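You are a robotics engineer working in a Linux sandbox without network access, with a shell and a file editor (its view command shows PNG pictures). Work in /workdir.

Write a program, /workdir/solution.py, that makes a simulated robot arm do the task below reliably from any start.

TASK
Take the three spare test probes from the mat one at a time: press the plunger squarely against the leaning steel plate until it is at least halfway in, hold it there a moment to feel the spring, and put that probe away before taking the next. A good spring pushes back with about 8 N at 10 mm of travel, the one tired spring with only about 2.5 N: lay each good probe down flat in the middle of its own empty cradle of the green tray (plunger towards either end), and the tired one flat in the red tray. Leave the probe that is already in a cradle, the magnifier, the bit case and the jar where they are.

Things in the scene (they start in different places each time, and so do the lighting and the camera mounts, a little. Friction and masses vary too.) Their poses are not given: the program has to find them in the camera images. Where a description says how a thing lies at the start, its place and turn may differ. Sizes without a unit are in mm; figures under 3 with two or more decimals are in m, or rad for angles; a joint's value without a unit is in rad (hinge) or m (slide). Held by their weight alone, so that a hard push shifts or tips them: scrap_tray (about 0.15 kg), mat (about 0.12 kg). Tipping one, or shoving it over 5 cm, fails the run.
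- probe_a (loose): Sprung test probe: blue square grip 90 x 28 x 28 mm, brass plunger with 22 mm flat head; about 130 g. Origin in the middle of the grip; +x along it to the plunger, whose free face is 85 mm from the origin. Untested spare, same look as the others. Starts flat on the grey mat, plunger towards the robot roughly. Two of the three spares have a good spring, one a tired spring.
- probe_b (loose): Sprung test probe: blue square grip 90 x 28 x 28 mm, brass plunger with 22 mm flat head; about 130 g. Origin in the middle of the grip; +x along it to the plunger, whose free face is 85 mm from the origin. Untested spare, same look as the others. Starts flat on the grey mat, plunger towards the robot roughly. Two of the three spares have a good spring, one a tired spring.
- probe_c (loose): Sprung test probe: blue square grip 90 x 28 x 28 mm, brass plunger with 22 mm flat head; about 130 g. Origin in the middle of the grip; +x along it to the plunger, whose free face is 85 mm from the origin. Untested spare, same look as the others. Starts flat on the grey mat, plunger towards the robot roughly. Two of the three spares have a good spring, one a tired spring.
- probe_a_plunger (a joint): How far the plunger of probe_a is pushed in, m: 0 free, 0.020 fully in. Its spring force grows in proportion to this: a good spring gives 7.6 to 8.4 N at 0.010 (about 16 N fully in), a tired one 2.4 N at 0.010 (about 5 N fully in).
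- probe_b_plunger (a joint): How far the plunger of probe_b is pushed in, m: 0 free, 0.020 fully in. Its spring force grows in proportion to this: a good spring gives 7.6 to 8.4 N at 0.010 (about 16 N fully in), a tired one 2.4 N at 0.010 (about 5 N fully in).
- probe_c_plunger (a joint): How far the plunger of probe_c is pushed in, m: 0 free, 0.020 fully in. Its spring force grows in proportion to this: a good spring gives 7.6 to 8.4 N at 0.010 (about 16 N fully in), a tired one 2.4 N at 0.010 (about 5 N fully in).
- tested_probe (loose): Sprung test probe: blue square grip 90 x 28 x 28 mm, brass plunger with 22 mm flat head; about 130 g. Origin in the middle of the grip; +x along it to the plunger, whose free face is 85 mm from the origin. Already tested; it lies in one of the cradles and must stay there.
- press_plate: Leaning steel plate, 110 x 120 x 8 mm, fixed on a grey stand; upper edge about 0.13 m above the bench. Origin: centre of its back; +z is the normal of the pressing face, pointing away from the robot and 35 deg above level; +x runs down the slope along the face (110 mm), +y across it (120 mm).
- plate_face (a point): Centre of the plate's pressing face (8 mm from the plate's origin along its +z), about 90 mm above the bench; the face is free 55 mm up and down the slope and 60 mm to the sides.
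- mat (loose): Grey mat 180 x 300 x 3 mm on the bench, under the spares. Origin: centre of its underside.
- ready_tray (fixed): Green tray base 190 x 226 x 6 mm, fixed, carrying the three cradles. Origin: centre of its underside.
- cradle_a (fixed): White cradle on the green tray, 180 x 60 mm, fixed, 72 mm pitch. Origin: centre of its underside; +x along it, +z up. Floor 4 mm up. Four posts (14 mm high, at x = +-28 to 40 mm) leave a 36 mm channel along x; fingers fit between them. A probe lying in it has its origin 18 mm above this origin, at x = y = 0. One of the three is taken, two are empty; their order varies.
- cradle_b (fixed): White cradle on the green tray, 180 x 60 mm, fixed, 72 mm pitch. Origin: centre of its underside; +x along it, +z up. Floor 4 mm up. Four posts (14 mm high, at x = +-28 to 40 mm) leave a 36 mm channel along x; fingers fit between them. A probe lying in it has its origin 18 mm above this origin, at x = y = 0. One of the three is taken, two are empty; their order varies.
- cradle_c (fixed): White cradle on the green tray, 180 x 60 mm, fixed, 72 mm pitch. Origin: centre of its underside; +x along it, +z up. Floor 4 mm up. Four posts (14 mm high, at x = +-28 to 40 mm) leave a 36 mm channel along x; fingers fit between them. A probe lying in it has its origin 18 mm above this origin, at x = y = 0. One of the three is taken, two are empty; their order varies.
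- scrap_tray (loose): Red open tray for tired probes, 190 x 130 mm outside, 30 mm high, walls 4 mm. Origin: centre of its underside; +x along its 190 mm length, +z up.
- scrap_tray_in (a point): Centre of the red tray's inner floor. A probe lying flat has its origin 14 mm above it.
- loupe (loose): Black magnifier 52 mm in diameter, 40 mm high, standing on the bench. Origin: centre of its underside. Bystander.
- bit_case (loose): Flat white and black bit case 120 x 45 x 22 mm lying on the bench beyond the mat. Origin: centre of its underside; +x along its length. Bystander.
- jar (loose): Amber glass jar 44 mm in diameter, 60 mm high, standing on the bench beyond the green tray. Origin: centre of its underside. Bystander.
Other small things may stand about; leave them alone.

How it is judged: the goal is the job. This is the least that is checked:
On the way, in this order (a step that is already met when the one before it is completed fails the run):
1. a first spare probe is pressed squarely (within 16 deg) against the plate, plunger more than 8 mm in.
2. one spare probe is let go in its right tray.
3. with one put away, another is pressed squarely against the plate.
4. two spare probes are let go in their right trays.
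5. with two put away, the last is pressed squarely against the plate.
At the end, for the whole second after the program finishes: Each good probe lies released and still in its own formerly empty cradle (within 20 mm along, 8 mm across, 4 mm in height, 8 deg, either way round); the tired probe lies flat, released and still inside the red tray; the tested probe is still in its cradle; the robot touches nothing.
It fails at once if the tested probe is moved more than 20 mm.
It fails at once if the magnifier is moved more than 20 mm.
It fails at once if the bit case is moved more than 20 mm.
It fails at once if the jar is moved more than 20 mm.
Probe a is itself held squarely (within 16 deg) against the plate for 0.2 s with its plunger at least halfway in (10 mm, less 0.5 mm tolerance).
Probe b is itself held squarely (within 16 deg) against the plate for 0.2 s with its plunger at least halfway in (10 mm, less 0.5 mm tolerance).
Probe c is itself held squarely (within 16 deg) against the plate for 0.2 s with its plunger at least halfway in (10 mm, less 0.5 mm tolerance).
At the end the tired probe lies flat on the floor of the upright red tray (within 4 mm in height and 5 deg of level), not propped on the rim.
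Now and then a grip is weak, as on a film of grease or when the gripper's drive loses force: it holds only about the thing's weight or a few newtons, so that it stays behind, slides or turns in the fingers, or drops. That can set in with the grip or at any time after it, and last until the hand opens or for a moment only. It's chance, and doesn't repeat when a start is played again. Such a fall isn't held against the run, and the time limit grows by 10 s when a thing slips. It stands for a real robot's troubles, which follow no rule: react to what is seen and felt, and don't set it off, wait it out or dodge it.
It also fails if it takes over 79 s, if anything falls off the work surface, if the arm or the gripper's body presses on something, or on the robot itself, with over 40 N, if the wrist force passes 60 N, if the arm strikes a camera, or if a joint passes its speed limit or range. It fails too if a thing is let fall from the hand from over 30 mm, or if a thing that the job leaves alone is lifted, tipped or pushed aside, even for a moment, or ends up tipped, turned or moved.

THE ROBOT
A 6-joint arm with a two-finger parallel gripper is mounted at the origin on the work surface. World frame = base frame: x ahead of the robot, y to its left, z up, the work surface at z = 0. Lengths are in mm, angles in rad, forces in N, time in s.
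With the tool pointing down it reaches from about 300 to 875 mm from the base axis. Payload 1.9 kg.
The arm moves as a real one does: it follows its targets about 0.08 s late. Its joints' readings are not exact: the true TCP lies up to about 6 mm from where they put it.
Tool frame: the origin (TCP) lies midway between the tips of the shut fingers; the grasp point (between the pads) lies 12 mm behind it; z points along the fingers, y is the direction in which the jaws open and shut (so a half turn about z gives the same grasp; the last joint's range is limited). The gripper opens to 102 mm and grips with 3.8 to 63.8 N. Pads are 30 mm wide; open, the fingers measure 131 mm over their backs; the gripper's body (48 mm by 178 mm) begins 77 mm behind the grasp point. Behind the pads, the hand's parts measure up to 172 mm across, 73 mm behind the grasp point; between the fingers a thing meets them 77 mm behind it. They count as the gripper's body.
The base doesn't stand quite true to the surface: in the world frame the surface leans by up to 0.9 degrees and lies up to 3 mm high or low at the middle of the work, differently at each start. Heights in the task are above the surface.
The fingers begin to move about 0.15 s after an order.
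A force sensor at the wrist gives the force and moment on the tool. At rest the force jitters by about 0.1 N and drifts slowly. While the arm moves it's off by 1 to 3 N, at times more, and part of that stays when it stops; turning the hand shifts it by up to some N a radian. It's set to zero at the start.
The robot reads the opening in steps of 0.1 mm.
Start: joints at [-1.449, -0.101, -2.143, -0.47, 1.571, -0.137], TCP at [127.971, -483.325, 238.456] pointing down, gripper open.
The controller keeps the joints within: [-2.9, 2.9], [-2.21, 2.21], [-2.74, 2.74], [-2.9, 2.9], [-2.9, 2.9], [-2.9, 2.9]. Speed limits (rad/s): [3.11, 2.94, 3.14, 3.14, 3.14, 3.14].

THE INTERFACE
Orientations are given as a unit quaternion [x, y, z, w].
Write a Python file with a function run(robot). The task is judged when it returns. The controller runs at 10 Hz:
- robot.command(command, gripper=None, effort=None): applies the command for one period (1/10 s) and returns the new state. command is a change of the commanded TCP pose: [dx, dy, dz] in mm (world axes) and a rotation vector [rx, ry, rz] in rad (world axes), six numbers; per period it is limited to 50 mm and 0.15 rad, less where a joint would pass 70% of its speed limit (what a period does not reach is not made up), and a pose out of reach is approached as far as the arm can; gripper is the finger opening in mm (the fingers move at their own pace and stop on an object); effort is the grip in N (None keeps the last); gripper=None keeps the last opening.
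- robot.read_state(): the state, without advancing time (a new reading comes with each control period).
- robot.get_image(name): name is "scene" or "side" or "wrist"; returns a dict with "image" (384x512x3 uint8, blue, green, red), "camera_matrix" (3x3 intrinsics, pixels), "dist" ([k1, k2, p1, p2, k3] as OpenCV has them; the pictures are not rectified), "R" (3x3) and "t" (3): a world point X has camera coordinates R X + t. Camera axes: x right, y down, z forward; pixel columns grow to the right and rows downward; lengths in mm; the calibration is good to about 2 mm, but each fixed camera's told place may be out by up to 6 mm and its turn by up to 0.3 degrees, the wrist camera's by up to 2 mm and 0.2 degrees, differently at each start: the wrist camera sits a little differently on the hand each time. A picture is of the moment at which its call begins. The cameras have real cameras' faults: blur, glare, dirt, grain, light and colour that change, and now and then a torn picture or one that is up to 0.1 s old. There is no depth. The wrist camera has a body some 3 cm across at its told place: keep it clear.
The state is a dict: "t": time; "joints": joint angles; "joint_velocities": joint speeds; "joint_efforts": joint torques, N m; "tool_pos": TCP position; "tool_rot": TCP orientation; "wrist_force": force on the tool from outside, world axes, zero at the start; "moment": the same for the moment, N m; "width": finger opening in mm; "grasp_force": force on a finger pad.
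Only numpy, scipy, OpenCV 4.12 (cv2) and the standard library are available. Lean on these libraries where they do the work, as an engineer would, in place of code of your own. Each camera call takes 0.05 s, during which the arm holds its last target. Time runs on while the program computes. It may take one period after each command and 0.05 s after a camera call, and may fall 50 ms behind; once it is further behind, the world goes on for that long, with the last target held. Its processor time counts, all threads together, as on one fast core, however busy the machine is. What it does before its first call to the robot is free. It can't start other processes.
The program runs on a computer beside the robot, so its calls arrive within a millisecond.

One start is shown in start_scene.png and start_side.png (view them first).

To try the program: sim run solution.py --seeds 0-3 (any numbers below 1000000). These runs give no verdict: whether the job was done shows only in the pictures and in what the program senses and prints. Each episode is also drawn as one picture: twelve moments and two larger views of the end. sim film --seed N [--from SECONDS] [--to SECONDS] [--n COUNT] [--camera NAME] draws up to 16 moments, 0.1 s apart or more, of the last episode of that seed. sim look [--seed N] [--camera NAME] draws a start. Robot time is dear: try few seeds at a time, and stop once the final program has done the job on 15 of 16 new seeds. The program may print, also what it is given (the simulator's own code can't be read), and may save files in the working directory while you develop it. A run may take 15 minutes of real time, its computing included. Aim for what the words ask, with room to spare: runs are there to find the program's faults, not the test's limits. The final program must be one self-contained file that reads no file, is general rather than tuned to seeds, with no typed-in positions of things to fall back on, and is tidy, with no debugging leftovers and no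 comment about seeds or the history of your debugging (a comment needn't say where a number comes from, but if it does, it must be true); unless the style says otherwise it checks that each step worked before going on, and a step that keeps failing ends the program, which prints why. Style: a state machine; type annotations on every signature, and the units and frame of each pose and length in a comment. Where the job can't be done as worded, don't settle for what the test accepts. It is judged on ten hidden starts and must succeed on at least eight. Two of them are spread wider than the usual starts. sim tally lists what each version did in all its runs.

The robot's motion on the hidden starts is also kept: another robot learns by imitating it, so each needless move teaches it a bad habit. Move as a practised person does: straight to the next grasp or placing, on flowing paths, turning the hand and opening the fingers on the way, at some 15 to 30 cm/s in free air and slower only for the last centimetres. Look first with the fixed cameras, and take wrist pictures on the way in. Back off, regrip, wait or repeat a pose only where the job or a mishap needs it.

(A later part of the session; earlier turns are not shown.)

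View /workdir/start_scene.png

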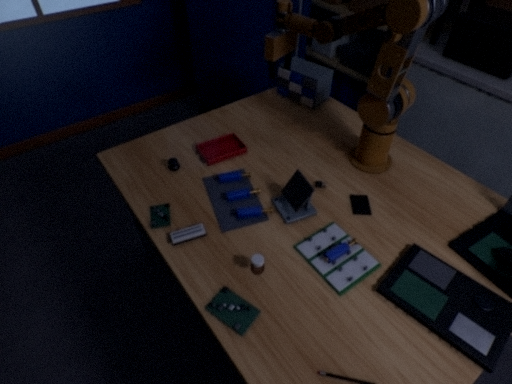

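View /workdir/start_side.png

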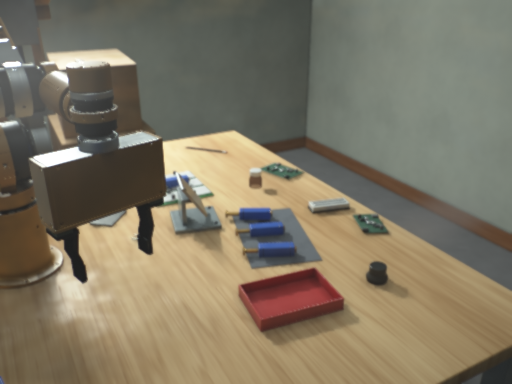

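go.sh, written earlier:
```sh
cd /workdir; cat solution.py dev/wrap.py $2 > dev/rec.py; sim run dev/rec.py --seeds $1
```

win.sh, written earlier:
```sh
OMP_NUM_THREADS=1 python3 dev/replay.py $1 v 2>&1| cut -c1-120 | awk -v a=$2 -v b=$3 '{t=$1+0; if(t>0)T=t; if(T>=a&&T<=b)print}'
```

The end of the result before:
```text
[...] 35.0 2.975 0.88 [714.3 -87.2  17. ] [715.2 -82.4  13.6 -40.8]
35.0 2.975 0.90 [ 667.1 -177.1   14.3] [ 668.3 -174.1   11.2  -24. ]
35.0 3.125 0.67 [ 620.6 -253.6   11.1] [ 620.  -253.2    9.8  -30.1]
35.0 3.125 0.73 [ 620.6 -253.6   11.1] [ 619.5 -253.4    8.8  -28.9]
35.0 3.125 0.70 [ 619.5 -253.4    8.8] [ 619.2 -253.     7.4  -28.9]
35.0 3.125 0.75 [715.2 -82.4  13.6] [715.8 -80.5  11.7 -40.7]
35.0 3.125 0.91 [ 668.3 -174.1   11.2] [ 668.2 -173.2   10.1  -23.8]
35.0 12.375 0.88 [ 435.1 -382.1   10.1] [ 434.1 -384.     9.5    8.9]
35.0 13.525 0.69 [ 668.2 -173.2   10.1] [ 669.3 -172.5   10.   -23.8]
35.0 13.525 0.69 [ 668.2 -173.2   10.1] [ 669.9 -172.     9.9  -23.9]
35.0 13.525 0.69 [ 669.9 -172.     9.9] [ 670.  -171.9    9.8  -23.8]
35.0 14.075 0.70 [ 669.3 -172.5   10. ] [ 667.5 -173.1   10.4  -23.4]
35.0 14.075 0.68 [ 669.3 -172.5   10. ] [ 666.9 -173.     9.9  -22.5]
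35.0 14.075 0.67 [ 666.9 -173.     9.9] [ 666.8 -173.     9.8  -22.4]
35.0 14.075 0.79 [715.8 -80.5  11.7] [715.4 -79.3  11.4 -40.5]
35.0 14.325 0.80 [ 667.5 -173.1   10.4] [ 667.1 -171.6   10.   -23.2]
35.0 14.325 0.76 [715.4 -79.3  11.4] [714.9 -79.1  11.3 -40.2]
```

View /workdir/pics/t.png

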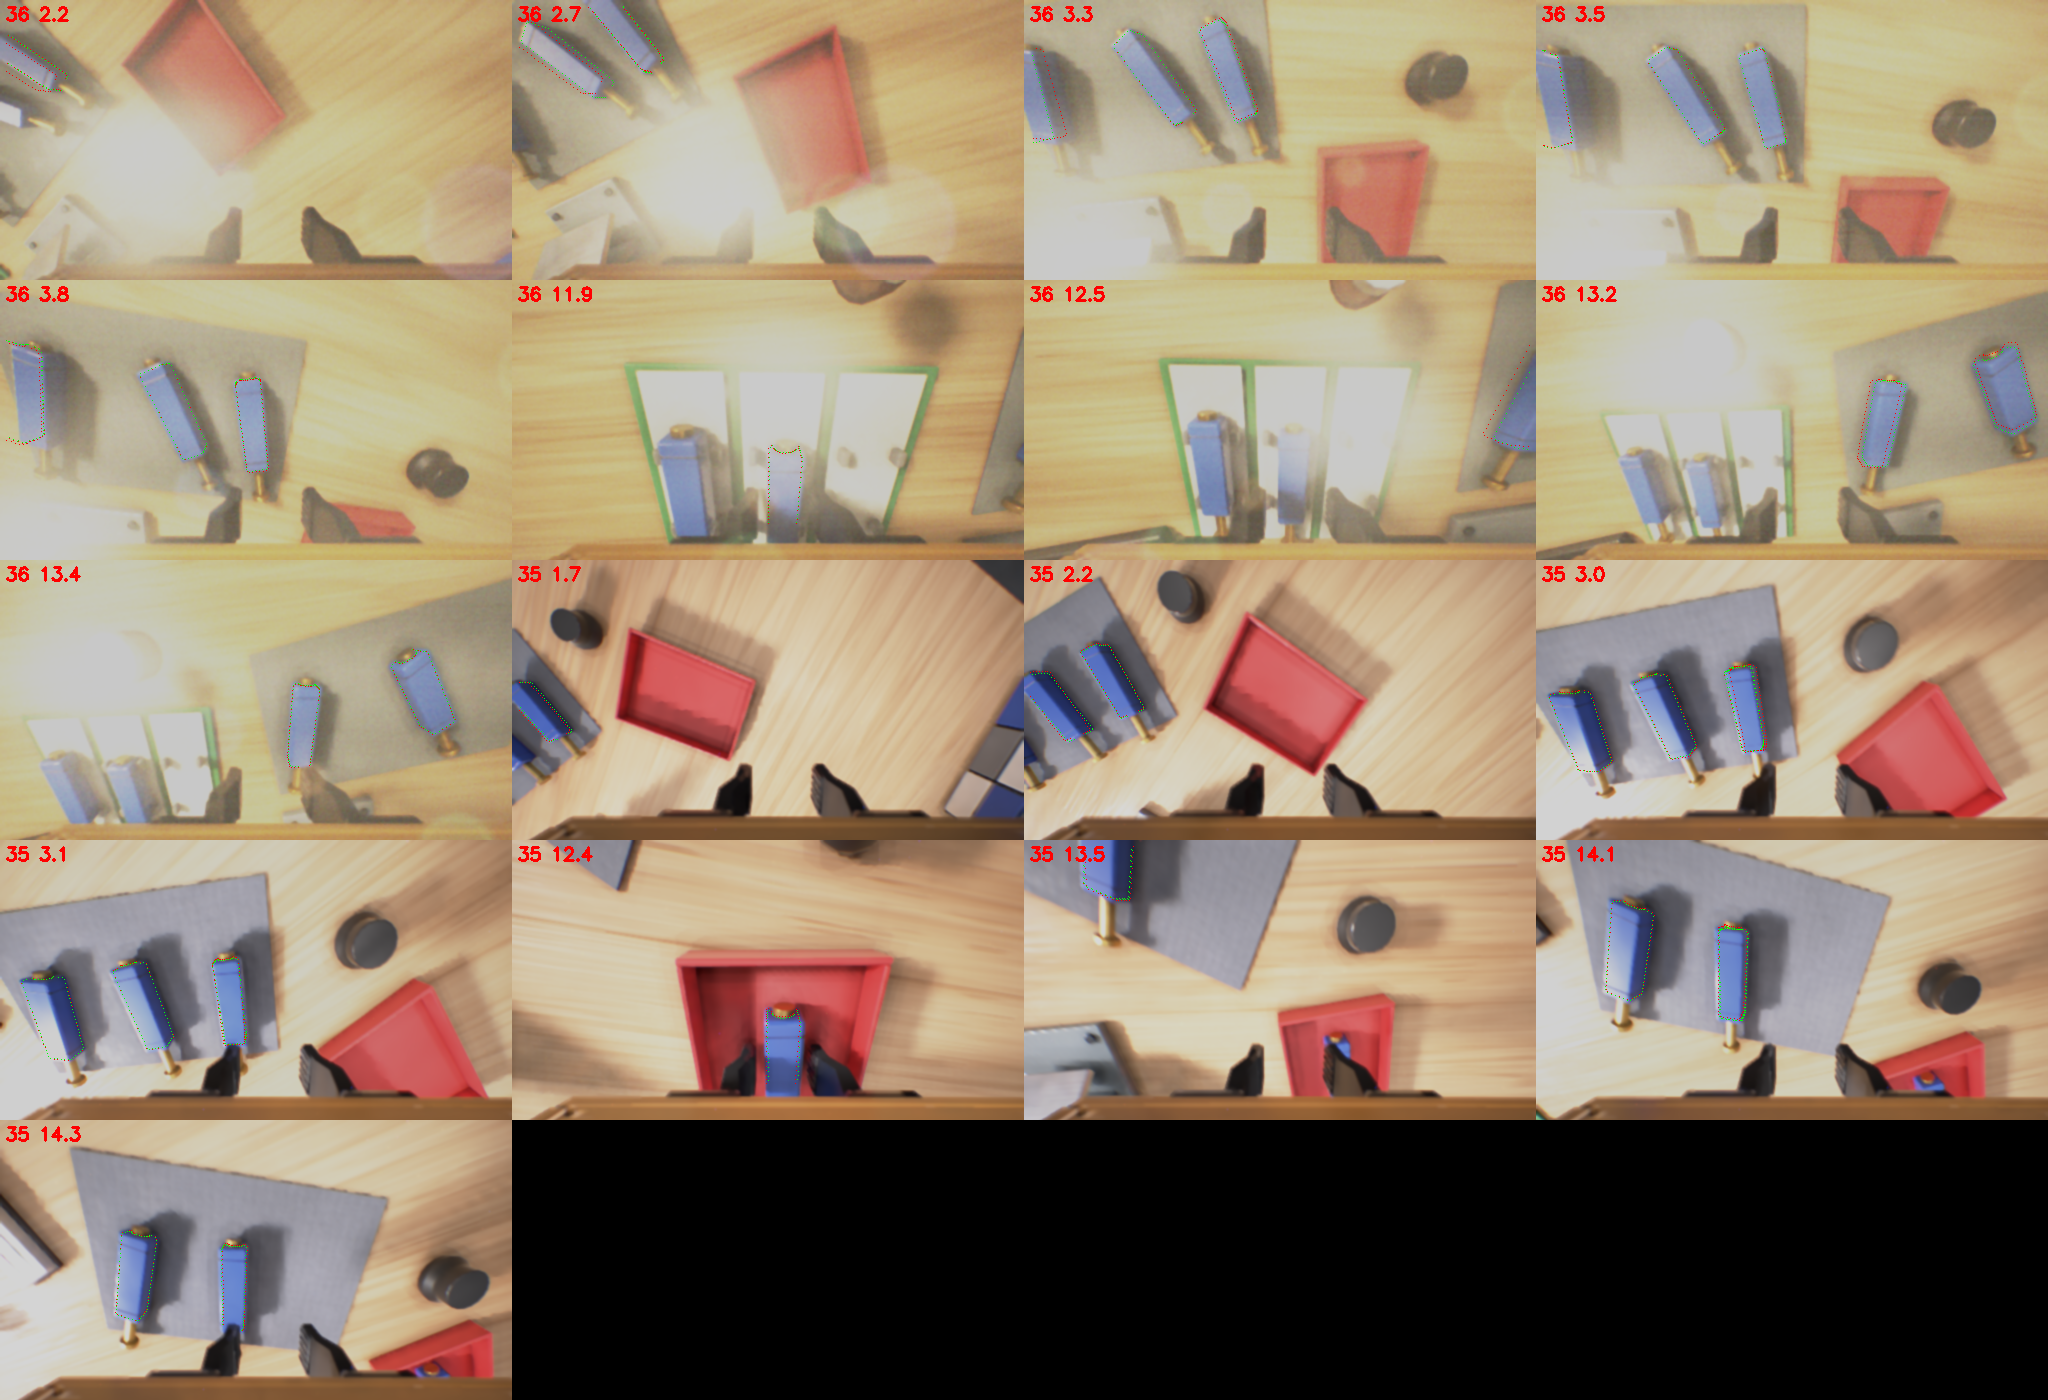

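```bash
cd /workdir; export OMP_NUM_THREADS=1; PYTHONPATH=dev python3 - <<'E'
from ed import Ed
e=Ed()
e.rep("""        for thing in things:
            # The arm's reading""","""        for thing in things:
            flanks = to_world(thing.pose, np.array([[15.0, -20, 0], [15, 20, 0]]))
            if thing.shape is PROBE and not world.shows(flanks).all():
                continue    # one long edge alone is too easily taken for the other
            # The arm's reading""")
e.save()
E
python3 dev/acc.py solution 34 35 36 37 38 39 | grep -v "touch\|big"; python3 - <<'E'
import pickle,numpy as np,glob,solution as S
n=m=0;miss=[]
for f in glob.glob('data/h*.pkl'):
    for h in pickle.load(open(f,'rb')):
        if h['name']!='PROBE' or h['v'][4]==0: continue
        v=S.View(h['v'][0].astype('f4'),*h['v'][1:]);px=v.project(h['pose'][:3]);d=np.linalg.norm(v.eye-h['pose'][:3])
        if abs(px[0]-270)<60 and 215<d<380:
            n+=1
            if not v.shows(S.to_world(h['pose'],np.array([[15.0, -20, 0], [15, 20, 0]]))).all(): miss.append((f,h['t'],int(d),px.round().tolist()))
print(n,len(miss),miss)
E
```

```text
== log 34 scene p85 12.0
  probe err [ 0.6 -3.1 -2.6  0.3] [-0.2  3.4 -5.9 -1.6] [ 1.2  4.7 -3.5  3.4]
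  place ready [-0.5 -2.7  0.4 -0.3] sighted True early -0.4 [-1.5 -1.1 -1.6 -1.3 12.   8.8]
  place ready [ 0.2 -2.7  0.6 -0.3] sighted True early -0.2 [-1.5 -1.4 -1.5 -1.4 15.4 10.8]
  place scrap [-2.  -1.  -4.8 -0.8] sighted True early -0.1 [-1.4 -2.  -1.8 -1.7  7.1  1.5]
== log 35 scene p85 40.0
  probe err [-0.8  5.9 -7.  -1. ] [ 1.5  6.7 -5.3 -0.9] [ 0.6  6.4 -6.9  5.4]
  place scrap [-6.4  2.1 -0.8 -0.5] sighted True early 1.7 [-1.4 -1.8 -1.7 -1.7  5.3  1.8]
35 diverged 19.425 AssertionError()
== log 36 scene p85 63.0
  probe err [-4.  -5.2 -3.4 -2.7] [-6.4 -7.5 -5.9 -0.6] [-7.  -9.6 -2.8 -1.4]
  place ready [ 2.2  2.9  0.9 -0.8] sighted True early 4.7 [-0.9 -1.3 -1.2 -1.3  3.3  6.9]
  place scrap [-1.9  4.3 -5.6 -0.2] sighted True early 6.6 [-1.6 -1.2 -1.  -1.2 10.   4.2]
  place ready [ 2.   2.8  1.9 -1.4] sighted True early 0.3 [-1.2 -1.  -1.1 -1.  13.7 11.6]
== log 37 scene p85 94.0
  probe err [-0.6  4.1 -2.3 -2.4] [ 3.3  4.4 -1.6 -0.3] [ 4.6  8.6 -3.5 -0.8]
  place scrap [-4.1  1.5 -2.6 -0.6] sighted True early 2.5 [-1.1 -1.1 -1.2 -1.4 12.9  5.4]
  place ready [-9.4  0.2  2.1 -0.7] sighted True early 3.7 [-1.3 -1.1 -0.9 -0.8 16.6 12.9]
  place ready [-8.2 -0.7  3.2 -0.8] sighted True early -2.4 [-1.  -1.2 -1.3 -1.4  7.4 10.5]
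== log 38 scene p85 23.0
  probe err [ 1.5  4.8 -4.  -0. ] [ 1.6  3.1 -5.   1.5] [-1.   2.8 -3.5  0.4]
  place ready [-7.9 -5.8 -4.6 -0.7] sighted True early 1.2 [-0.6 -0.6 -0.5 -0.5 30.8 22.1]
  place ready [-7.6 -6.4 -5.5 -0.7] sighted True early 3.0 [-1.1 -1.2 -0.7 -0.7 29.1 18.8]
38 diverged 29.6167 AssertionError()
== log 39 scene p85 87.0
  probe err [ 0.8 -2.2 -1.3 -4.3] [ 1.5 -1.8  0.8 -1.6] [ 1.8 -2.5 -1.1 -0.9]
  place ready [ 1.8  1.8  4.6 -0.4] sighted True early 2.1 [-1.2 -0.7 -0.3 -0.7 15.3 13.2]
  place ready [ 2.3  1.6  5.8 -0.5] sighted True early -0.9 [-0.6 -0.5 -0.7 -0.8  3.5  8.7]
  place scrap [-4.4  0.4 -4.1 -0.4] sighted True early 3.0 [-1.1 -1.3 -1.4 -0.8 13.6  3.6]
219 2 [('data/h11.pkl', 19.05, 292, [244.0, 17.0]), ('data/h11.pkl', 19.65, 267, [227.0, 24.0])]
```

```bash
cd /workdir; export OMP_NUM_THREADS=1; sed -i 's/self.lower(above(-leeway - 3)()\[2\], 13, 2.0)/self.lower(above(-leeway - 3)()[2], 10, 2.0)/' solution.py; grep -n "leeway - 3" solution.py; cp solution.py dev/v8.py; rm -f data/case*; bash dev/go.sh 120,506,533,423 dev/inj.py; python3 dev/ends.py $(ls -t pics/film_*.png | head -4 | tac)
```

View /workdir/pics/ends.png

```text
1088:                self.lower(above(-leeway - 3)()[2], 10, 2.0)
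seed 120: ran (43.31 s, 0.81 s of it while the program computed)
  peaks (forces smoothed over 0.04 s; joint_speed as a share of its limit): {'wrist_N': 31.97, 'joint_speed': 0.48}
  printed:
    case [(2, 'drop', 8), (3, 'drop', 48)]
    8.7 s: 3.6 N at 15.4 mm, a tired spring
    inject drop 16.23
    17.0 s, PRESS: the probe shifted in the fingers
    17.3 s, SET_DOWN: the probe left the fingers
    23.3 s: 11.4 N at 14.1 mm, a good spring
    inject drop 24.73
    25.6 s, PUT_AWAY: the probe left the fingers
    28.9 s, PICK: the fingers closed to 5 mm
    32.2 s, PICK: the fingers closed to 22 mm
    35.3 s, PICK: the fingers closed to 13 mm
    38.7 s, PICK: the fingers closed to 11 mm
    41.6 s, PICK: the probe does not sit squarely in the fingers
    42.0 s, PUT_AWAY: the probe left the fingers
    Stopped: PUT_AWAY keeps failing: the probe left the fingers
    log 42
seed 506: ran (41.58 s, 0.28 s of it while the program computed)
  peaks (forces smoothed over 0.04 s; joint_speed as a share of its limit): {'wrist_N': 55.46, 'joint_speed': 0.61}
  printed:
    case [(1, 'blip', 15), (3, 'drop', 55)]
    inject blip 6.13
    6.7 s, PRESS: the probe left the fingers
    14.6 s: 10.7 N at 13.7 mm, a good spring
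    24.9 s: 3.8 N at 15.4 mm, a tired spring
    inject drop 26.73
    27.6 s, PUT_AWAY: the probe left the fingers
    36.1 s: 11.6 N at 14.5 mm, a good spring
    40.3 s: all three probes are tested and put away
    log 40
seed 533: ran (51.05 s, 0.35 s of it while the program computed)
  peaks (forces smoothed over 0.04 s; joint_speed as a share of its limit): {'wrist_N': 10.89, 'joint_speed': 0.52}
  printed:
    case [(1, 'drop', 22), (3, 'drop', 36)]
    inject drop 6.55
    7.2 s, PRESS: the probe left the fingers
    10.9 s: allowing for a turn of 1 deg and a slide of 4 mm in the fingers
    14.1 s: 10.7 N at 13.7 mm, a good spring
    15.3 s: allowing for a turn of -6 deg and a slide of 4 mm in the fingers
    inject drop 25.7
    26.3 s, PRESS: the probe left the fingers
    33.1 s: 11.2 N at 14.0 mm, a good spring
    44.6 s: 3.6 N at 14.6 mm, a tired spring
    49.8 s: all three probes are tested and put away
    log 43
seed 423: stopped at 46.76 s: the arm or the gripper's body pressed on something with over 40 N (gripper body/arm wrist3 on press_plate_c0) (46.76 s, 0.28 s of it while the program computed)
  peaks (forces smoothed over 0.04 s; joint_speed as a share of its limit): {'wrist_N': 42.76, 'joint_speed': 0.6}
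  printed:
    case [(1, 'drop', 42), (3, 'weak', 3)]
    inject drop 8.73
    9.4 s, PRESS: the probe left the fingers
    15.9 s: 3.5 N at 14.9 mm, a tired spring
    inject weak 23.58
    27.5 s, PRESS: the probe slid in the fingers
    39.9 s: 11.3 N at 14.0 mm, a good spring
    log 41
seed 120 drawn, picture: /workdir/pics/film_192_120.png
seed 423 drawn, picture: /workdir/pics/film_192_423.png
seed 506 drawn, picture: /workdir/pics/film_192_506.png
seed 533 drawn, picture: /workdir/pics/film_192_533.png
4 run
```

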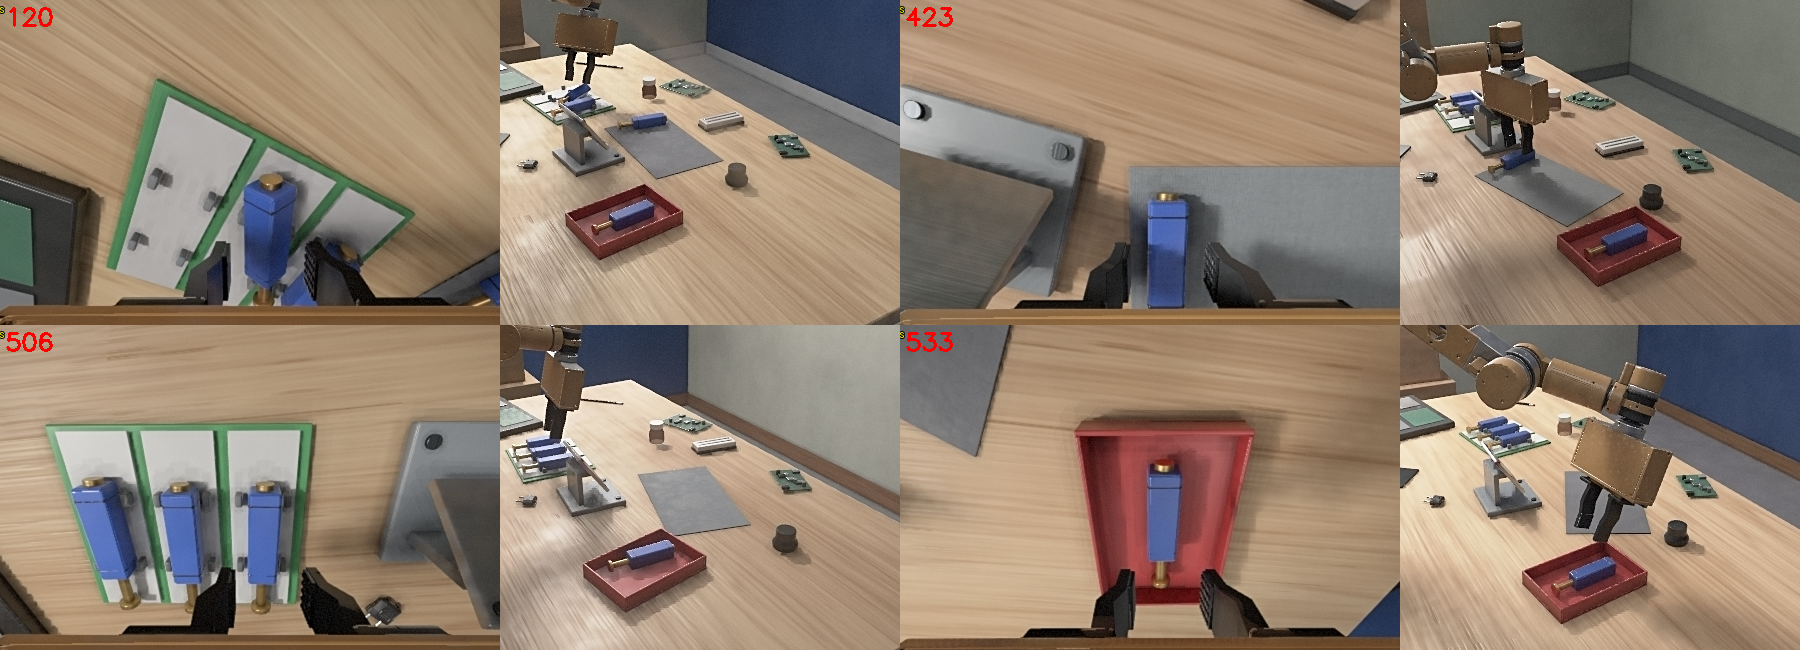

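```bash
cd /workdir; export OMP_NUM_THREADS=1; cat dev/replay.py dev/win.sh; bash dev/win.sh 41 43 47 | cut -c1-200; sim film --seed 423 --from 44.5 --to 46.8 --n 8 --camera scene
```

```bash
cd /workdir; python3 - <<'E'
import pickle,numpy as np
np.set_printoptions(precision=1,suppress=True,linewidth=190)
for k in (40,41,42):
    log=pickle.load(open(f'data/r{k}.pkl','rb'))
    for e in log:
        if e[0]=='c' and np.linalg.norm(e[1]['wrist_force'])>16: print(k,round(e[1]['t'],1),np.array(e[1]['tool_pos']),np.array(e[1]['wrist_force']),e[1]['width'])
E
```

```text
"""Replay a recorded run through solution.py (valid while call order is unchanged) and print internals."""
import sys,pickle; sys.path.insert(0,'.')
import solution as S, numpy as np
np.set_printoptions(precision=2,suppress=True,linewidth=170)
log=pickle.load(open(f'data/r{sys.argv[1]}.pkl','rb')); V=len(sys.argv)>2
class R:
    i=0;t=0
    def nx(s,k):
        e=log[s.i];s.i+=1;assert e[0]==k,('diverged',s.t);return e
    def read_state(s): return s.nx('s')[1]
    def get_image(s,n): return s.nx('i')[2]
    def command(s,c,gripper=None,effort=None):
        x=s.nx('c')[1];s.t=x['t']
        if V: print('%.2f'%s.t,x['tool_pos'],'v%3.0f'%(np.linalg.norm(c[:3])*10),x['wrist_force'],x['moment'],round(x['width'],1),round(x['grasp_force']))
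        return x
r=R();fe=S.fit_edges
N={id(S.PROBE):'probe',id(S.PLATE):'plate',id(S.READY):'ready',id(S.SCRAP):'scrap'}
def f2(v,t):
    f,sh=fe(v,t)
    if v.doubt==0:
        tails=np.array([S.to_world(p,np.array([[45.0,0,8]]))[0] for p in (t.pose,f.pose)])
        print('   %.2f HAND'%r.t,f.pose,'%.2f across %.1f nearer %.1f'%(sh,np.linalg.norm(np.diff(v.project(tails),axis=0)),np.diff(np.linalg.norm(tails-v.eye,axis=1))[0]))
    elif sh: print('   %.2f'%r.t,N[id(t.shape)],f.pose,'%.2f'%sh)
    return f,sh
S.fit_edges=f2
fs=S.fit_spring
def f3(a,b):
    o=fs(a,b);print('   spring %.1f %.2f'%(a[-1],b[-1]),np.array(o));return o
S.fit_spring=f3
S.run(r)
OMP_NUM_THREADS=1 python3 dev/replay.py $1 v 2>&1| cut -c1-120 | awk -v a=$2 -v b=$3 '{t=$1+0; if(t>0)T=t; if(T>=a&&T<=b)print}'
picture: /workdir/pics/part_3_423.png
```

```text
40 27.4 [ 414.7 -393.4   37.5] [-4.2  8.5 36.5] 5.504
40 27.5 [ 417.  -396.8   37.3] [-7.9 11.1 51.2] 0.768
40 27.6 [ 418.1 -399.5   37.6] [ 0.5 -9.6 31.6] 6.912
40 27.7 [ 418.8 -400.3   37.8] [ 3.1 -9.4 30.7] 32.896
41 46.7 [505.8 -43.4  34.4] [ -9.8 -11.3  56.7] 50.047999999999995
42 12.1 [ 395.5 -330.7   12.2] [-4.5  4.6 18.3] 27.776
42 38.0 [550.2 303.2  38.2] [ 1.2 -0.6 29.9] 6.912
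```

View /workdir/pics/part_3_423.png

```bash
cd /workdir; export OMP_NUM_THREADS=1; python3 - <<'E'
import pickle,numpy as np,solution as S
from scipy.spatial.transform import Rotation
np.set_printoptions(precision=2,suppress=True,linewidth=190)
log=pickle.load(open('data/r41.pkl','rb'))
class R:
    def __init__(s): s.i=0
    def read_state(s): s.i+=1;return log[0][1]
    def get_image(s,n): s.i+=1;return log[s.i-1][2]
j=S.Job(R());j.survey();print(j.taken,j.plate.pose,[s.thing.pose for s in j.spares])
for e in [e for e in log if e[0]=='c'][-12:]:
    x=e[1];p=S.hand_pose(np.array(x['tool_pos']),Rotation.from_quat(x['tool_rot']).as_matrix())
    print(round(x['t'],1),p,np.array(x['wrist_force']),np.array(x['moment']),[float(S.clearance(p[None],[b],j.plate.solids()[:1])[0].round(1)) for b in [*S.hand_boxes(50),S.WRIST_CAMERA]])
print(S.to_local(p,j.plate.solids()[0].corners()))
log=pickle.load(open('data/r40.pkl','rb'))
for e in log:
    if e[0]=='c' and 26.5<e[1]['t']<28: x=e[1];print(round(x['t'],1),np.array(x['tool_pos']),np.array(x['wrist_force']),x['width'],x['grasp_force'])
E
```

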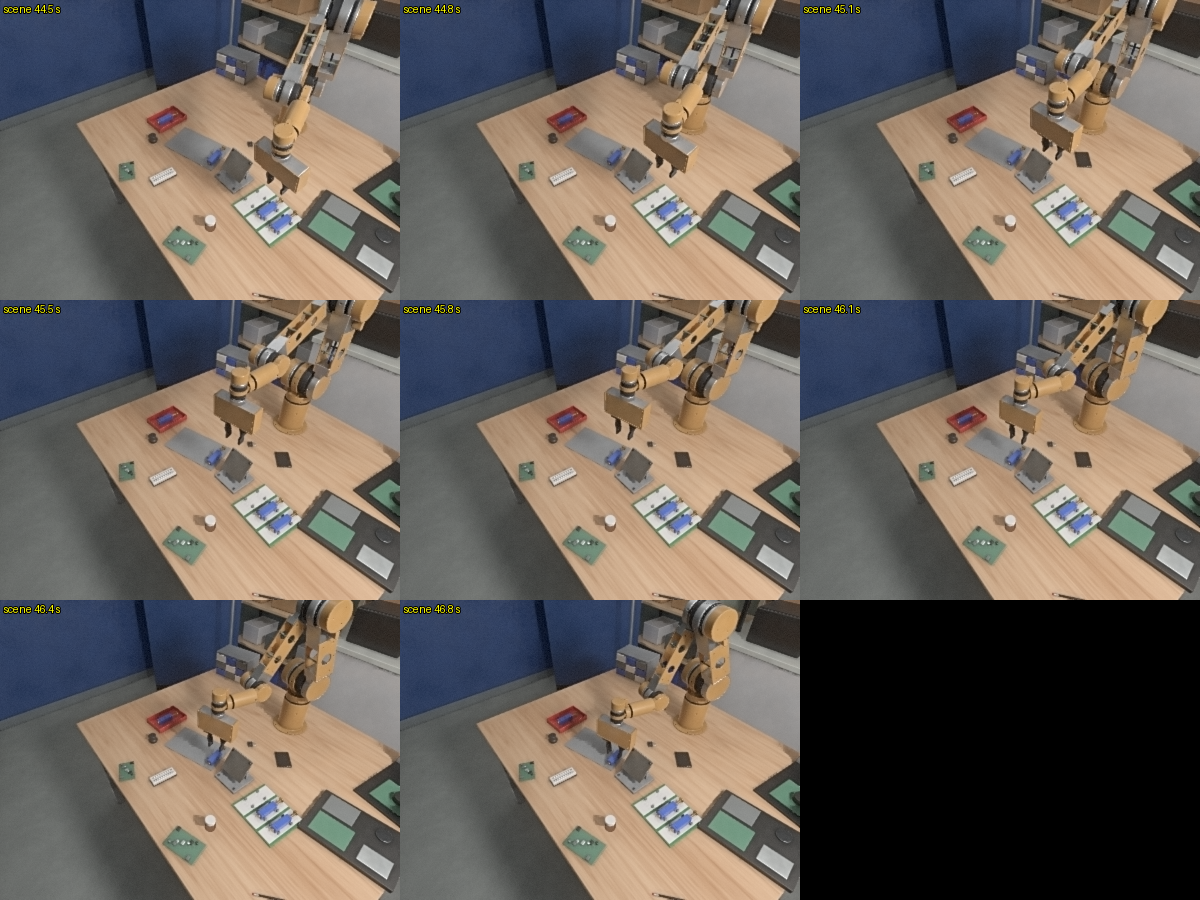

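```text
1 [510.69  89.91  -0.5   -0.    -0.  ] [array([ 537.21, -276.36,   15.78,    0.26,   -0.  ]), array([ 509.88, -187.11,   15.93,    0.08,   -0.  ]), array([508.22, -55.57,  14.26,   0.35,  -0.  ])]
45.5 [513.15  83.89 238.31   0.17  -0.07] [ 2.33 -0.86  0.51] [ 0.01 -0.12 -0.02] [178.6, 95.7, 137.2, 93.6, 135.3, 251.6]
45.6 [511.68  56.25 231.88   0.19  -0.06] [ 2.95 -0.41  0.55] [-0.   -0.09 -0.02] [171.3, 89.0, 130.5, 86.7, 128.4, 245.0]
45.7 [510.07  28.18 221.57   0.21  -0.04] [2.95 1.49 1.18] [ 0.11 -0.11 -0.02] [160.7, 84.0, 123.3, 76.0, 117.8, 234.6]
45.8 [509.96   9.91 210.41   0.23  -0.03] [ 3.39 -0.24  0.84] [-0.02 -0.08 -0.02] [149.4, 83.1, 118.7, 64.7, 106.3, 223.9]
45.9 [508.29  -6.9  192.43   0.24  -0.02] [ 1.77 -0.06  0.19] [-0.02 -0.06 -0.01] [131.2, 82.2, 111.4, 46.5, 88.1, 206.3]
46.0 [507.31 -20.72 170.97   0.25  -0.01] [ 2.94 -0.39  1.31] [-0.02 -0.06 -0.01] [109.6, 84.9, 105.0, 30.0, 66.5, 185.7]
46.2 [504.99 -32.25 141.81   0.26  -0.01] [ 2.3  -0.18  1.78] [ 0.03 -0.05 -0.01] [80.3, 89.7, 99.4, 26.7, 39.6, 158.5]
46.3 [507.   -38.54 121.27   0.27   0.01] [ 1.97 -0.78  0.88] [-0.02 -0.05 -0.01] [59.8, 92.3, 100.2, 29.5, 25.7, 141.5]
46.4 [503.1  -42.36  89.23   0.27  -0.  ] [1.69 0.48 0.09] [ 0.02 -0.01 -0.02] [27.7, 92.4, 96.6, 30.7, 18.8, 113.3]
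46.5 [506.09 -44.04  75.4    0.28   0.01] [ 2.59 -0.29  1.16] [-0.01 -0.07 -0.02] [14.1, 93.8, 96.7, 32.4, 17.8, 104.2]
46.6 [504.8  -44.21  57.44   0.28   0.  ] [ 1.85 -0.03 -0.13] [ 0.   -0.04 -0.01] [-1.1, 94.0, 94.8, 32.5, 17.1, 90.8]
46.7 [505.69 -43.45  46.43   0.28   0.01] [ -9.82 -11.34  56.75] [3.1  2.88 1.29] [-0.7, 93.1, 93.4, 31.8, 16.5, 83.9]
[[ 48.81  62.12  -6.85]
 [-11.2   79.92  83.61]
 [ 82.66 177.25  -7.05]
 [ 22.65 195.05  83.41]
 [ 55.12  60.27  -2.3 ]
 [ -4.89  78.07  88.16]
 [ 88.98 175.4   -2.49]
 [ 28.97 193.2   87.96]]
26.6 [ 433.22 -334.13  104.54] [ 0.9   0.64 -1.12] 27.776 49.92461800575256
26.7 [ 426.82 -354.57   97.89] [ 1.   -0.88  0.52] 27.776 49.92327868938446
26.9 [ 418.5  -373.95   83.11] [ 1.37 -0.43 -1.16] 27.776 49.92354333400726
27.0 [ 415.68 -385.12   73.58] [ 1.57 -1.56  0.49] 31.487999999999996 0.0
27.1 [ 413.23 -390.55   59.45] [ 1.19 -1.78  0.09] 33.664 0.0
27.2 [ 412.77 -391.16   48.17] [ 1.   -1.07 -0.74] 33.92 0.0
27.3 [ 413.21 -391.68   41.37] [ 1.22 -1.03  0.32] 27.52 0.0
27.4 [ 414.65 -393.35   37.48] [-4.16  8.46 36.54] 5.504 18.620280671166256
27.5 [ 417.04 -396.79   37.35] [-7.91 11.13 51.18] 0.768 25.548482060985407
27.6 [ 418.06 -399.46   37.56] [ 0.47 -9.57 31.61] 6.912 15.956366105529014
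27.7 [ 418.8  -400.31   37.84] [ 3.05 -9.42 30.69] 32.896 15.332160757679958
27.8 [ 416.46 -396.     38.21] [ 2.64 -2.7   4.12] 47.872 2.218970267658733
27.9 [ 414.54 -393.72   41.87] [ 0.38 -0.23  0.37] 49.791999999999994 0.0
```

```bash
cd /workdir; export OMP_NUM_THREADS=1; PYTHONPATH=dev python3 - <<'E'
from ed import Ed
e=Ed()
e.between("def clearance(","class Arm:",'''def lattice(boxes: Sequence[Box]) -> Array:
    """Points (mm) spread through the boxes, corners included."""
    unit = np.array(list(itertools.product((-1, 0, 1), (-1, -0.5, 0, 0.5, 1), (-1, -0.5, 0, 0.5, 1))))
    return np.vstack([to_world(part.pose, unit * part.half) for part in boxes])


def clearance(poses: Array, parts: Sequence[Box], obstacles: Sequence[Box]) -> Array:
    """For each hand pose, the least gap (mm) between the parts (hand frame) and the obstacles."""
    hand_points = to_world(poses, lattice(parts))
    obstacle_points = (lattice(obstacles) - poses[:, None, :3]) @ axes(poses)
    return np.min([*(obstacle.distance(hand_points).min(-1) for obstacle in obstacles),
                   *(part.distance(obstacle_points).min(-1) for part in parts)], axis=0)


''')
e.save()
E
cat dev/dry.py; cat > dev/gaps.py <<'E'
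import sys,pickle,itertools;sys.path.insert(0,'.')
import numpy as np,solution as S
np.set_printoptions(precision=0,suppress=True,linewidth=190)
ref=pickle.load(open('data/ref.pkl','rb'))
shifts=(-20,-10,0,10,20,30);tilts=(20,10,0,-15,-25,-35)
def gap(pl,p,sh,t,dy=0):
    g=S.make_pose(S.to_world(p,np.array([[sh,0,5.5]]))[0],p[3]+dy,np.radians(t))
    return S.clearance(np.array([S.moved(g,z*S.UP) for z in range(0,80,10)]),[*S.hand_boxes(50),S.WRIST_CAMERA],S.Thing(S.PLATE,pl,None).solids()).min()
G=[]
for k,r in ref.items():
    for p in r['probes']:
        g=gap(r['plate'],p,0,-15);G.append(g)
        if g<14:
            print(k,r['plate'][:2],'probe in plate frame',S.to_local(r['plate'],p[:3])[:2],'yaw %.2f'%(p[3]-r['plate'][3]));print(np.array([[gap(r['plate'],p,s,t) for s in shifts] for t in tilts]))
print(np.sort(G)[:25])
E
python3 dev/gaps.py
```

```bash
cd /workdir; export OMP_NUM_THREADS=1; cat > /tmp/h.py <<'E'
import sys;sys.path[:0]=['.','dev']
import v8,numpy as np
v8.Job.grasp_tilt_=v8.Job.grasp_tilt
v8.Job.grasp_tilt=lambda self: np.radians(-25) if self.taken==0 else v8.Job.grasp_tilt_(self)
sys.argv=['x','v8','42'];exec(open('dev/harvest.py').read())
E
python3 /tmp/h.py; python3 dev/hv.py 42:25.5:36 | awk '$3>0.55' | cut -c1-110 | head -70
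```

View /workdir/pics/t.png

```text
"""Plan every move on the surveyed layouts, without the simulator; report reach and clearances."""
import sys,pickle,glob,itertools; sys.path.insert(0,'.')
import solution as S, numpy as np
class R:
    def __init__(s,d): s.d=d;s.i=0
    def read_state(s): return s.d['state']
    def get_image(s,n): s.i+=1;return s.d[n][s.i%3]
def wrist(p):
    Z=S.axes(p)[:,2];f=p[:3]+228*Z;q1=np.arctan2(f[1],f[0])-np.arcsin(68.3/np.hypot(*f[:2]));u=np.array([np.cos(q1),np.sin(q1),0]);n=np.cross(S.UP,u)
    x=np.cross(n,Z);x/=np.linalg.norm(x);w=f-211.22*x;return np.hypot(w@u,w[2]-287.03),w
for k in range(40):
    j=S.Job(R(pickle.load(open(f'data/g{k}.pkl','rb'))));j.survey();D=[];C=[];O=[];G=[];L=[]
    class Done(Exception): pass
    def follow(path,es,goal=None,things=()):
        parts=[*S.hand_boxes(50),S.WRIST_CAMERA]
        C.append((round(S.clearance(path[::2],parts+(j.carried() if tag not in('press',) and tag[:3]!='put' else []),j.plate.solids()[:1]).min()),tag))
        if j.grip is not None: C.append((round(S.clearance(path[24:-24],j.carried(),j.plate.solids()[:1]).min()),tag+'-probe'))
        D.extend((round(wrist(p)[0]),tag) for p in path);j.arm.target=path[-1];L.append(int(path[:,2].max()))
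        if tag=='pick': G.append((round(j.arm.opening),round(S.to_local(j.spare.thing.pose,path[-1][:3])[0])));raise Done
        return True
    def lay(spot,th,lw):
        j.travel(lambda:S.moved(S.hand_for(spot(),j.grip),lw*S.UP),82*S.UP,20,[]);O.append(round(float(spot()[3]),2));raise Done
    j.follow=follow;free=[i for i in range(3) if i!=j.taken]
    for n in range(3):
        j.choose();tag='pick'
        try: j.pick()
        except Done: pass
        h=j.arm.target;j.grip=S.make_pose(S.to_local(h,j.spare.thing.pose[:3]),0,-h[4]);j.leave=88*S.UP
        nn=S.axes(S.make_pose((0,0,0),j.plate.pose[3],S.PLATE_TILT))[:,0];tag='press';j.travel(lambda:j.facing_plate(17),30*nn,25,[],8)
        j.arm.target=j.facing_plate(-15);D.append((round(wrist(j.arm.target)[0]),'in'));j.leave=70*nn
        j.spare.good=n!=k%3;tag='put%d'%j.spare.good
        if j.spare.good: j.spare.cradle=free.pop()
        j.slipped=False;j.lay=lay
        try: j.put_away()
        except Done: pass
        j.spare.put_away=True;j.spare.thing.pose=j.destination();j.grip=None;j.leave=88*S.UP
    print(k,'plate r %.0f'%np.hypot(*j.plate.pose[:2]),'wrist',min(D),max(D),'gap',sorted(C)[:2],O,L)
65 [511.  90.] probe in plate frame [  -1. -145.] yaw 0.34
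[[14.  5.  1. -1. -4. -4.]
 [ 3. -0. -3. -4. -4. -4.]
 [-1. -4. -4. -4. -4. -4.]
 [-4. -4. -4. -4. -3. -1.]
 [-9. -5. -4. -1.  1.  9.]
 [-9. -5. -3.  2. 10. 14.]]
[-4. 27. 37. 40. 48. 52. 52. 59. 59. 62. 63. 64. 65. 65. 67. 67. 68. 68. 68. 69. 70. 70. 70. 71. 71.]
```

```text
8.7 s: 3.6 N at 15.4 mm, a tired spring
42 place False early 7.1 tray z -7.5 home z 12.2 peak 20
17.0 s, PRESS: the probe shifted in the fingers
17.3 s, SET_DOWN: the probe left the fingers
23.3 s: 11.4 N at 14.1 mm, a good spring
25.6 s, PUT_AWAY: the probe left the fingers
28.9 s, PICK: the fingers closed to 5 mm
32.2 s, PICK: the fingers closed to 22 mm
35.3 s, PICK: the fingers closed to 13 mm
38.7 s, PICK: the fingers closed to 11 mm
41.6 s, PICK: the probe does not sit squarely in the fingers
42.0 s, PUT_AWAY: the probe left the fingers
42 diverged 42.0083 Failure('PUT_AWAY keeps failing: the probe left the fingers')
42.0 26.225 0.58 [534. 292.  17.] [539.9 296.5  24.7  29.4]
42.0 26.225 0.63 [539.9 296.5  24.7] [541.4 297.9  30.3  29.8]
42.0 26.225 0.81 [534. 292.  17.] [545.4 301.   35.2  30.5]
42.0 26.225 0.80 [545.4 301.   35.2] [548.8 303.9  43.4  30.9]
42.0 26.225 0.61 [534. 292.  17.] [542.  299.5  37.2  31. ]
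42.0 26.225 0.58 [542.  299.5  37.2] [545.1 302.1  45.5  31.2]
42.0 26.225 0.57 [534.1 295.3  20.2] [541.2 298.2  35.8  33.2]
42.0 26.225 0.80 [541.7 298.2  35. ] [548.7 303.9  42.9  30.9]
42.0 26.225 0.80 [548.7 303.9  42.9] [550.7 305.5  47.6  31.1]
42.0 26.225 0.80 [550.3 304.5  44.5] [551.2 305.9  48.8  31.2]
42.0 26.225 0.61 [541.7 298.2  35. ] [545.1 302.2  45.2  31.2]
42.0 26.225 0.61 [545.1 302.2  45.2] [546.6 303.4  49.4  31.3]
42.0 26.225 0.62 [541.7 298.2  35. ] [545.7 302.5  49.9  30. ]
42.0 26.225 0.67 [545.7 302.5  49.9] [548.  304.5  55.6  30.3]
42.0 26.9833 0.78 [548.8 303.9  43.4] [551.  305.1  43.6  31. ]
42.0 27.2333 0.80 [551.  305.1  43.6] [552.1 305.9  43.8  31. ]
42.0 27.2333 1.00 [640.8  39.9   7.1] [635.6  39.2   9.5 -10.1]
42.0 29.8333 1.00 [635.6  39.2   9.5] [635.6  39.6   9.7  -9.9]
42.0 29.8333 0.66 [538. 296.  17.] [540.4 297.7  22.9  31.2]
42.0 29.8333 0.65 [540.4 297.7  22.9] [541.9 298.9  26.7  31.3]
42.0 29.8333 0.82 [538. 296.  17.] [547.1 302.6  33.7  32.2]
42.0 29.8333 0.78 [547.1 302.6  33.7] [550.8 305.3  40.8  32.3]
42.0 29.8333 0.81 [541.5 299.5  15.2] [546.1 301.8  32.3  32.3]
42.0 29.8333 0.69 [538. 296.  17.] [544.3 300.9  36.2  32.6]
42.0 29.8333 0.70 [544.3 300.9  36.2] [547.5 303.3  43.4  32.6]
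42.0 29.8333 0.67 [543.5 298.8  31.2] [544.8 301.5  41.2  32.6]
42.0 29.8333 0.81 [538. 296.  17.] [546.4 302.   32.6  32.2]
42.0 29.8333 0.80 [546.4 302.   32.6] [550.4 305.   40.1  32.3]
42.0 29.8333 0.74 [538. 296.  17.] [546.8 302.   33.   32.7]
42.0 29.8333 0.80 [546.8 302.   33. ] [550.6 305.1  40.2  32.4]
42.0 29.8333 0.77 [547.6 303.1  35. ] [551.8 306.1  42.4  32.4]
42.0 29.8333 0.77 [551.8 306.1  42.4] [553.5 307.3  45.5  32.4]
42.0 29.8333 0.76 [550.  305.8  36.8] [552.  306.2  42.9  32.5]
42.0 29.8333 0.70 [547.6 303.1  35. ] [548.5 304.2  45.   32.5]
42.0 29.8333 0.69 [548.5 304.2  45. ] [549.8 305.1  47.9  32.5]
42.0 29.8333 0.64 [550.  300.1  37. ] [547.1 302.9  44.6  32.7]
42.0 29.8333 0.72 [547.6 303.1  35. ] [549.5 304.8  47.   32.1]
42.0 29.8333 0.70 [549.5 304.8  47. ] [551.9 306.6  51.3  32.2]
42.0 29.8333 0.73 [545.6 302.5  51.2] [551.3 306.2  50.7  32.1]
42.0 30.2417 0.81 [546.1 301.8  32.3] [547.3 302.7  34.3  32.2]
42.0 30.2417 1.00 [635.6  39.6   9.7] [635.6  39.6   9.7  -9.8]
42.0 30.3917 0.82 [547.3 302.7  34.3] [548.1 303.3  35.9  32.2]
42.0 30.3917 1.00 [635.6  39.6   9.7] [635.6  39.7   9.8  -9.7]
42.0 33.1917 1.00 [635.6  39.7   9.8] [635.6  39.7   9.7  -9.7]
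42.0 33.1917 0.65 [538. 296.  17.] [540.4 297.9  23.   31.9]
42.0 33.1917 0.70 [540.4 297.9  23. ] [541.9 299.1  27.2  32. ]
42.0 33.1917 0.82 [538. 296.  17.] [547.3 302.9  32.8  32.9]
42.0 33.1917 0.81 [547.3 302.9  32.8] [550.6 305.5  39.4  33. ]
42.0 33.1917 0.80 [540.9 300.6  15.5] [546.3 302.2  31.6  33.1]
42.0 33.1917 0.69 [538. 296.  17.] [544.  301.1  35.1  33.2]
42.0 33.1917 0.70 [544.  301.1  35.1] [547.1 303.5  42.1  33.2]
42.0 33.1917 0.70 [542.4 298.8  32. ] [546.4 302.9  40.7  33.2]
42.0 33.1917 0.69 [538. 296.  17.] [547.2 302.9  32.8  32.7]
42.0 33.1917 0.81 [547.2 302.9  32.8] [550.5 305.4  39.1  33. ]
42.0 33.1917 0.80 [541.7 298.8  22.2] [546.5 302.4  33.4  32.8]
42.0 33.1917 0.80 [547.2 303.1  35. ] [551.1 306.   42.   33. ]
42.0 33.1917 0.76 [551.1 306.   42. ] [553.2 307.5  44.2  33.1]
42.0 33.1917 0.63 [547.2 303.1  35. ] [553.4 307.4  44.3  33.5]
42.0 33.1917 0.74 [553.4 307.4  44.3] [554.2 308.3  46.   33.2]
42.0 33.1917 0.73 [547.2 303.1  35. ] [548.  304.2  43.9  33.3]
42.0 33.1917 0.72 [548.  304.2  43.9] [549.2 305.1  46.5  33.2]
42.0 33.1917 0.66 [554.  309.4  30.9] [552.5 307.   44.1  33.6]
42.0 33.1917 0.69 [547.2 303.1  35. ] [549.  304.9  47.   32.5]
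42.0 33.1917 0.68 [549.  304.9  47. ] [551.4 306.8  51.6  32.6]
42.0 33.1917 0.65 [547.2 303.1  35. ] [548.3 304.6  50.5  32.9]
42.0 33.1917 0.68 [548.3 304.6  50.5] [551.3 306.8  51.8  32.6]
42.0 33.625 0.81 [550.5 305.4  39.1] [551.1 306.   40.2  32.9]
42.0 33.625 1.00 [635.6  39.7   9.7] [635.6  39.7   9.7  -9.7]
```

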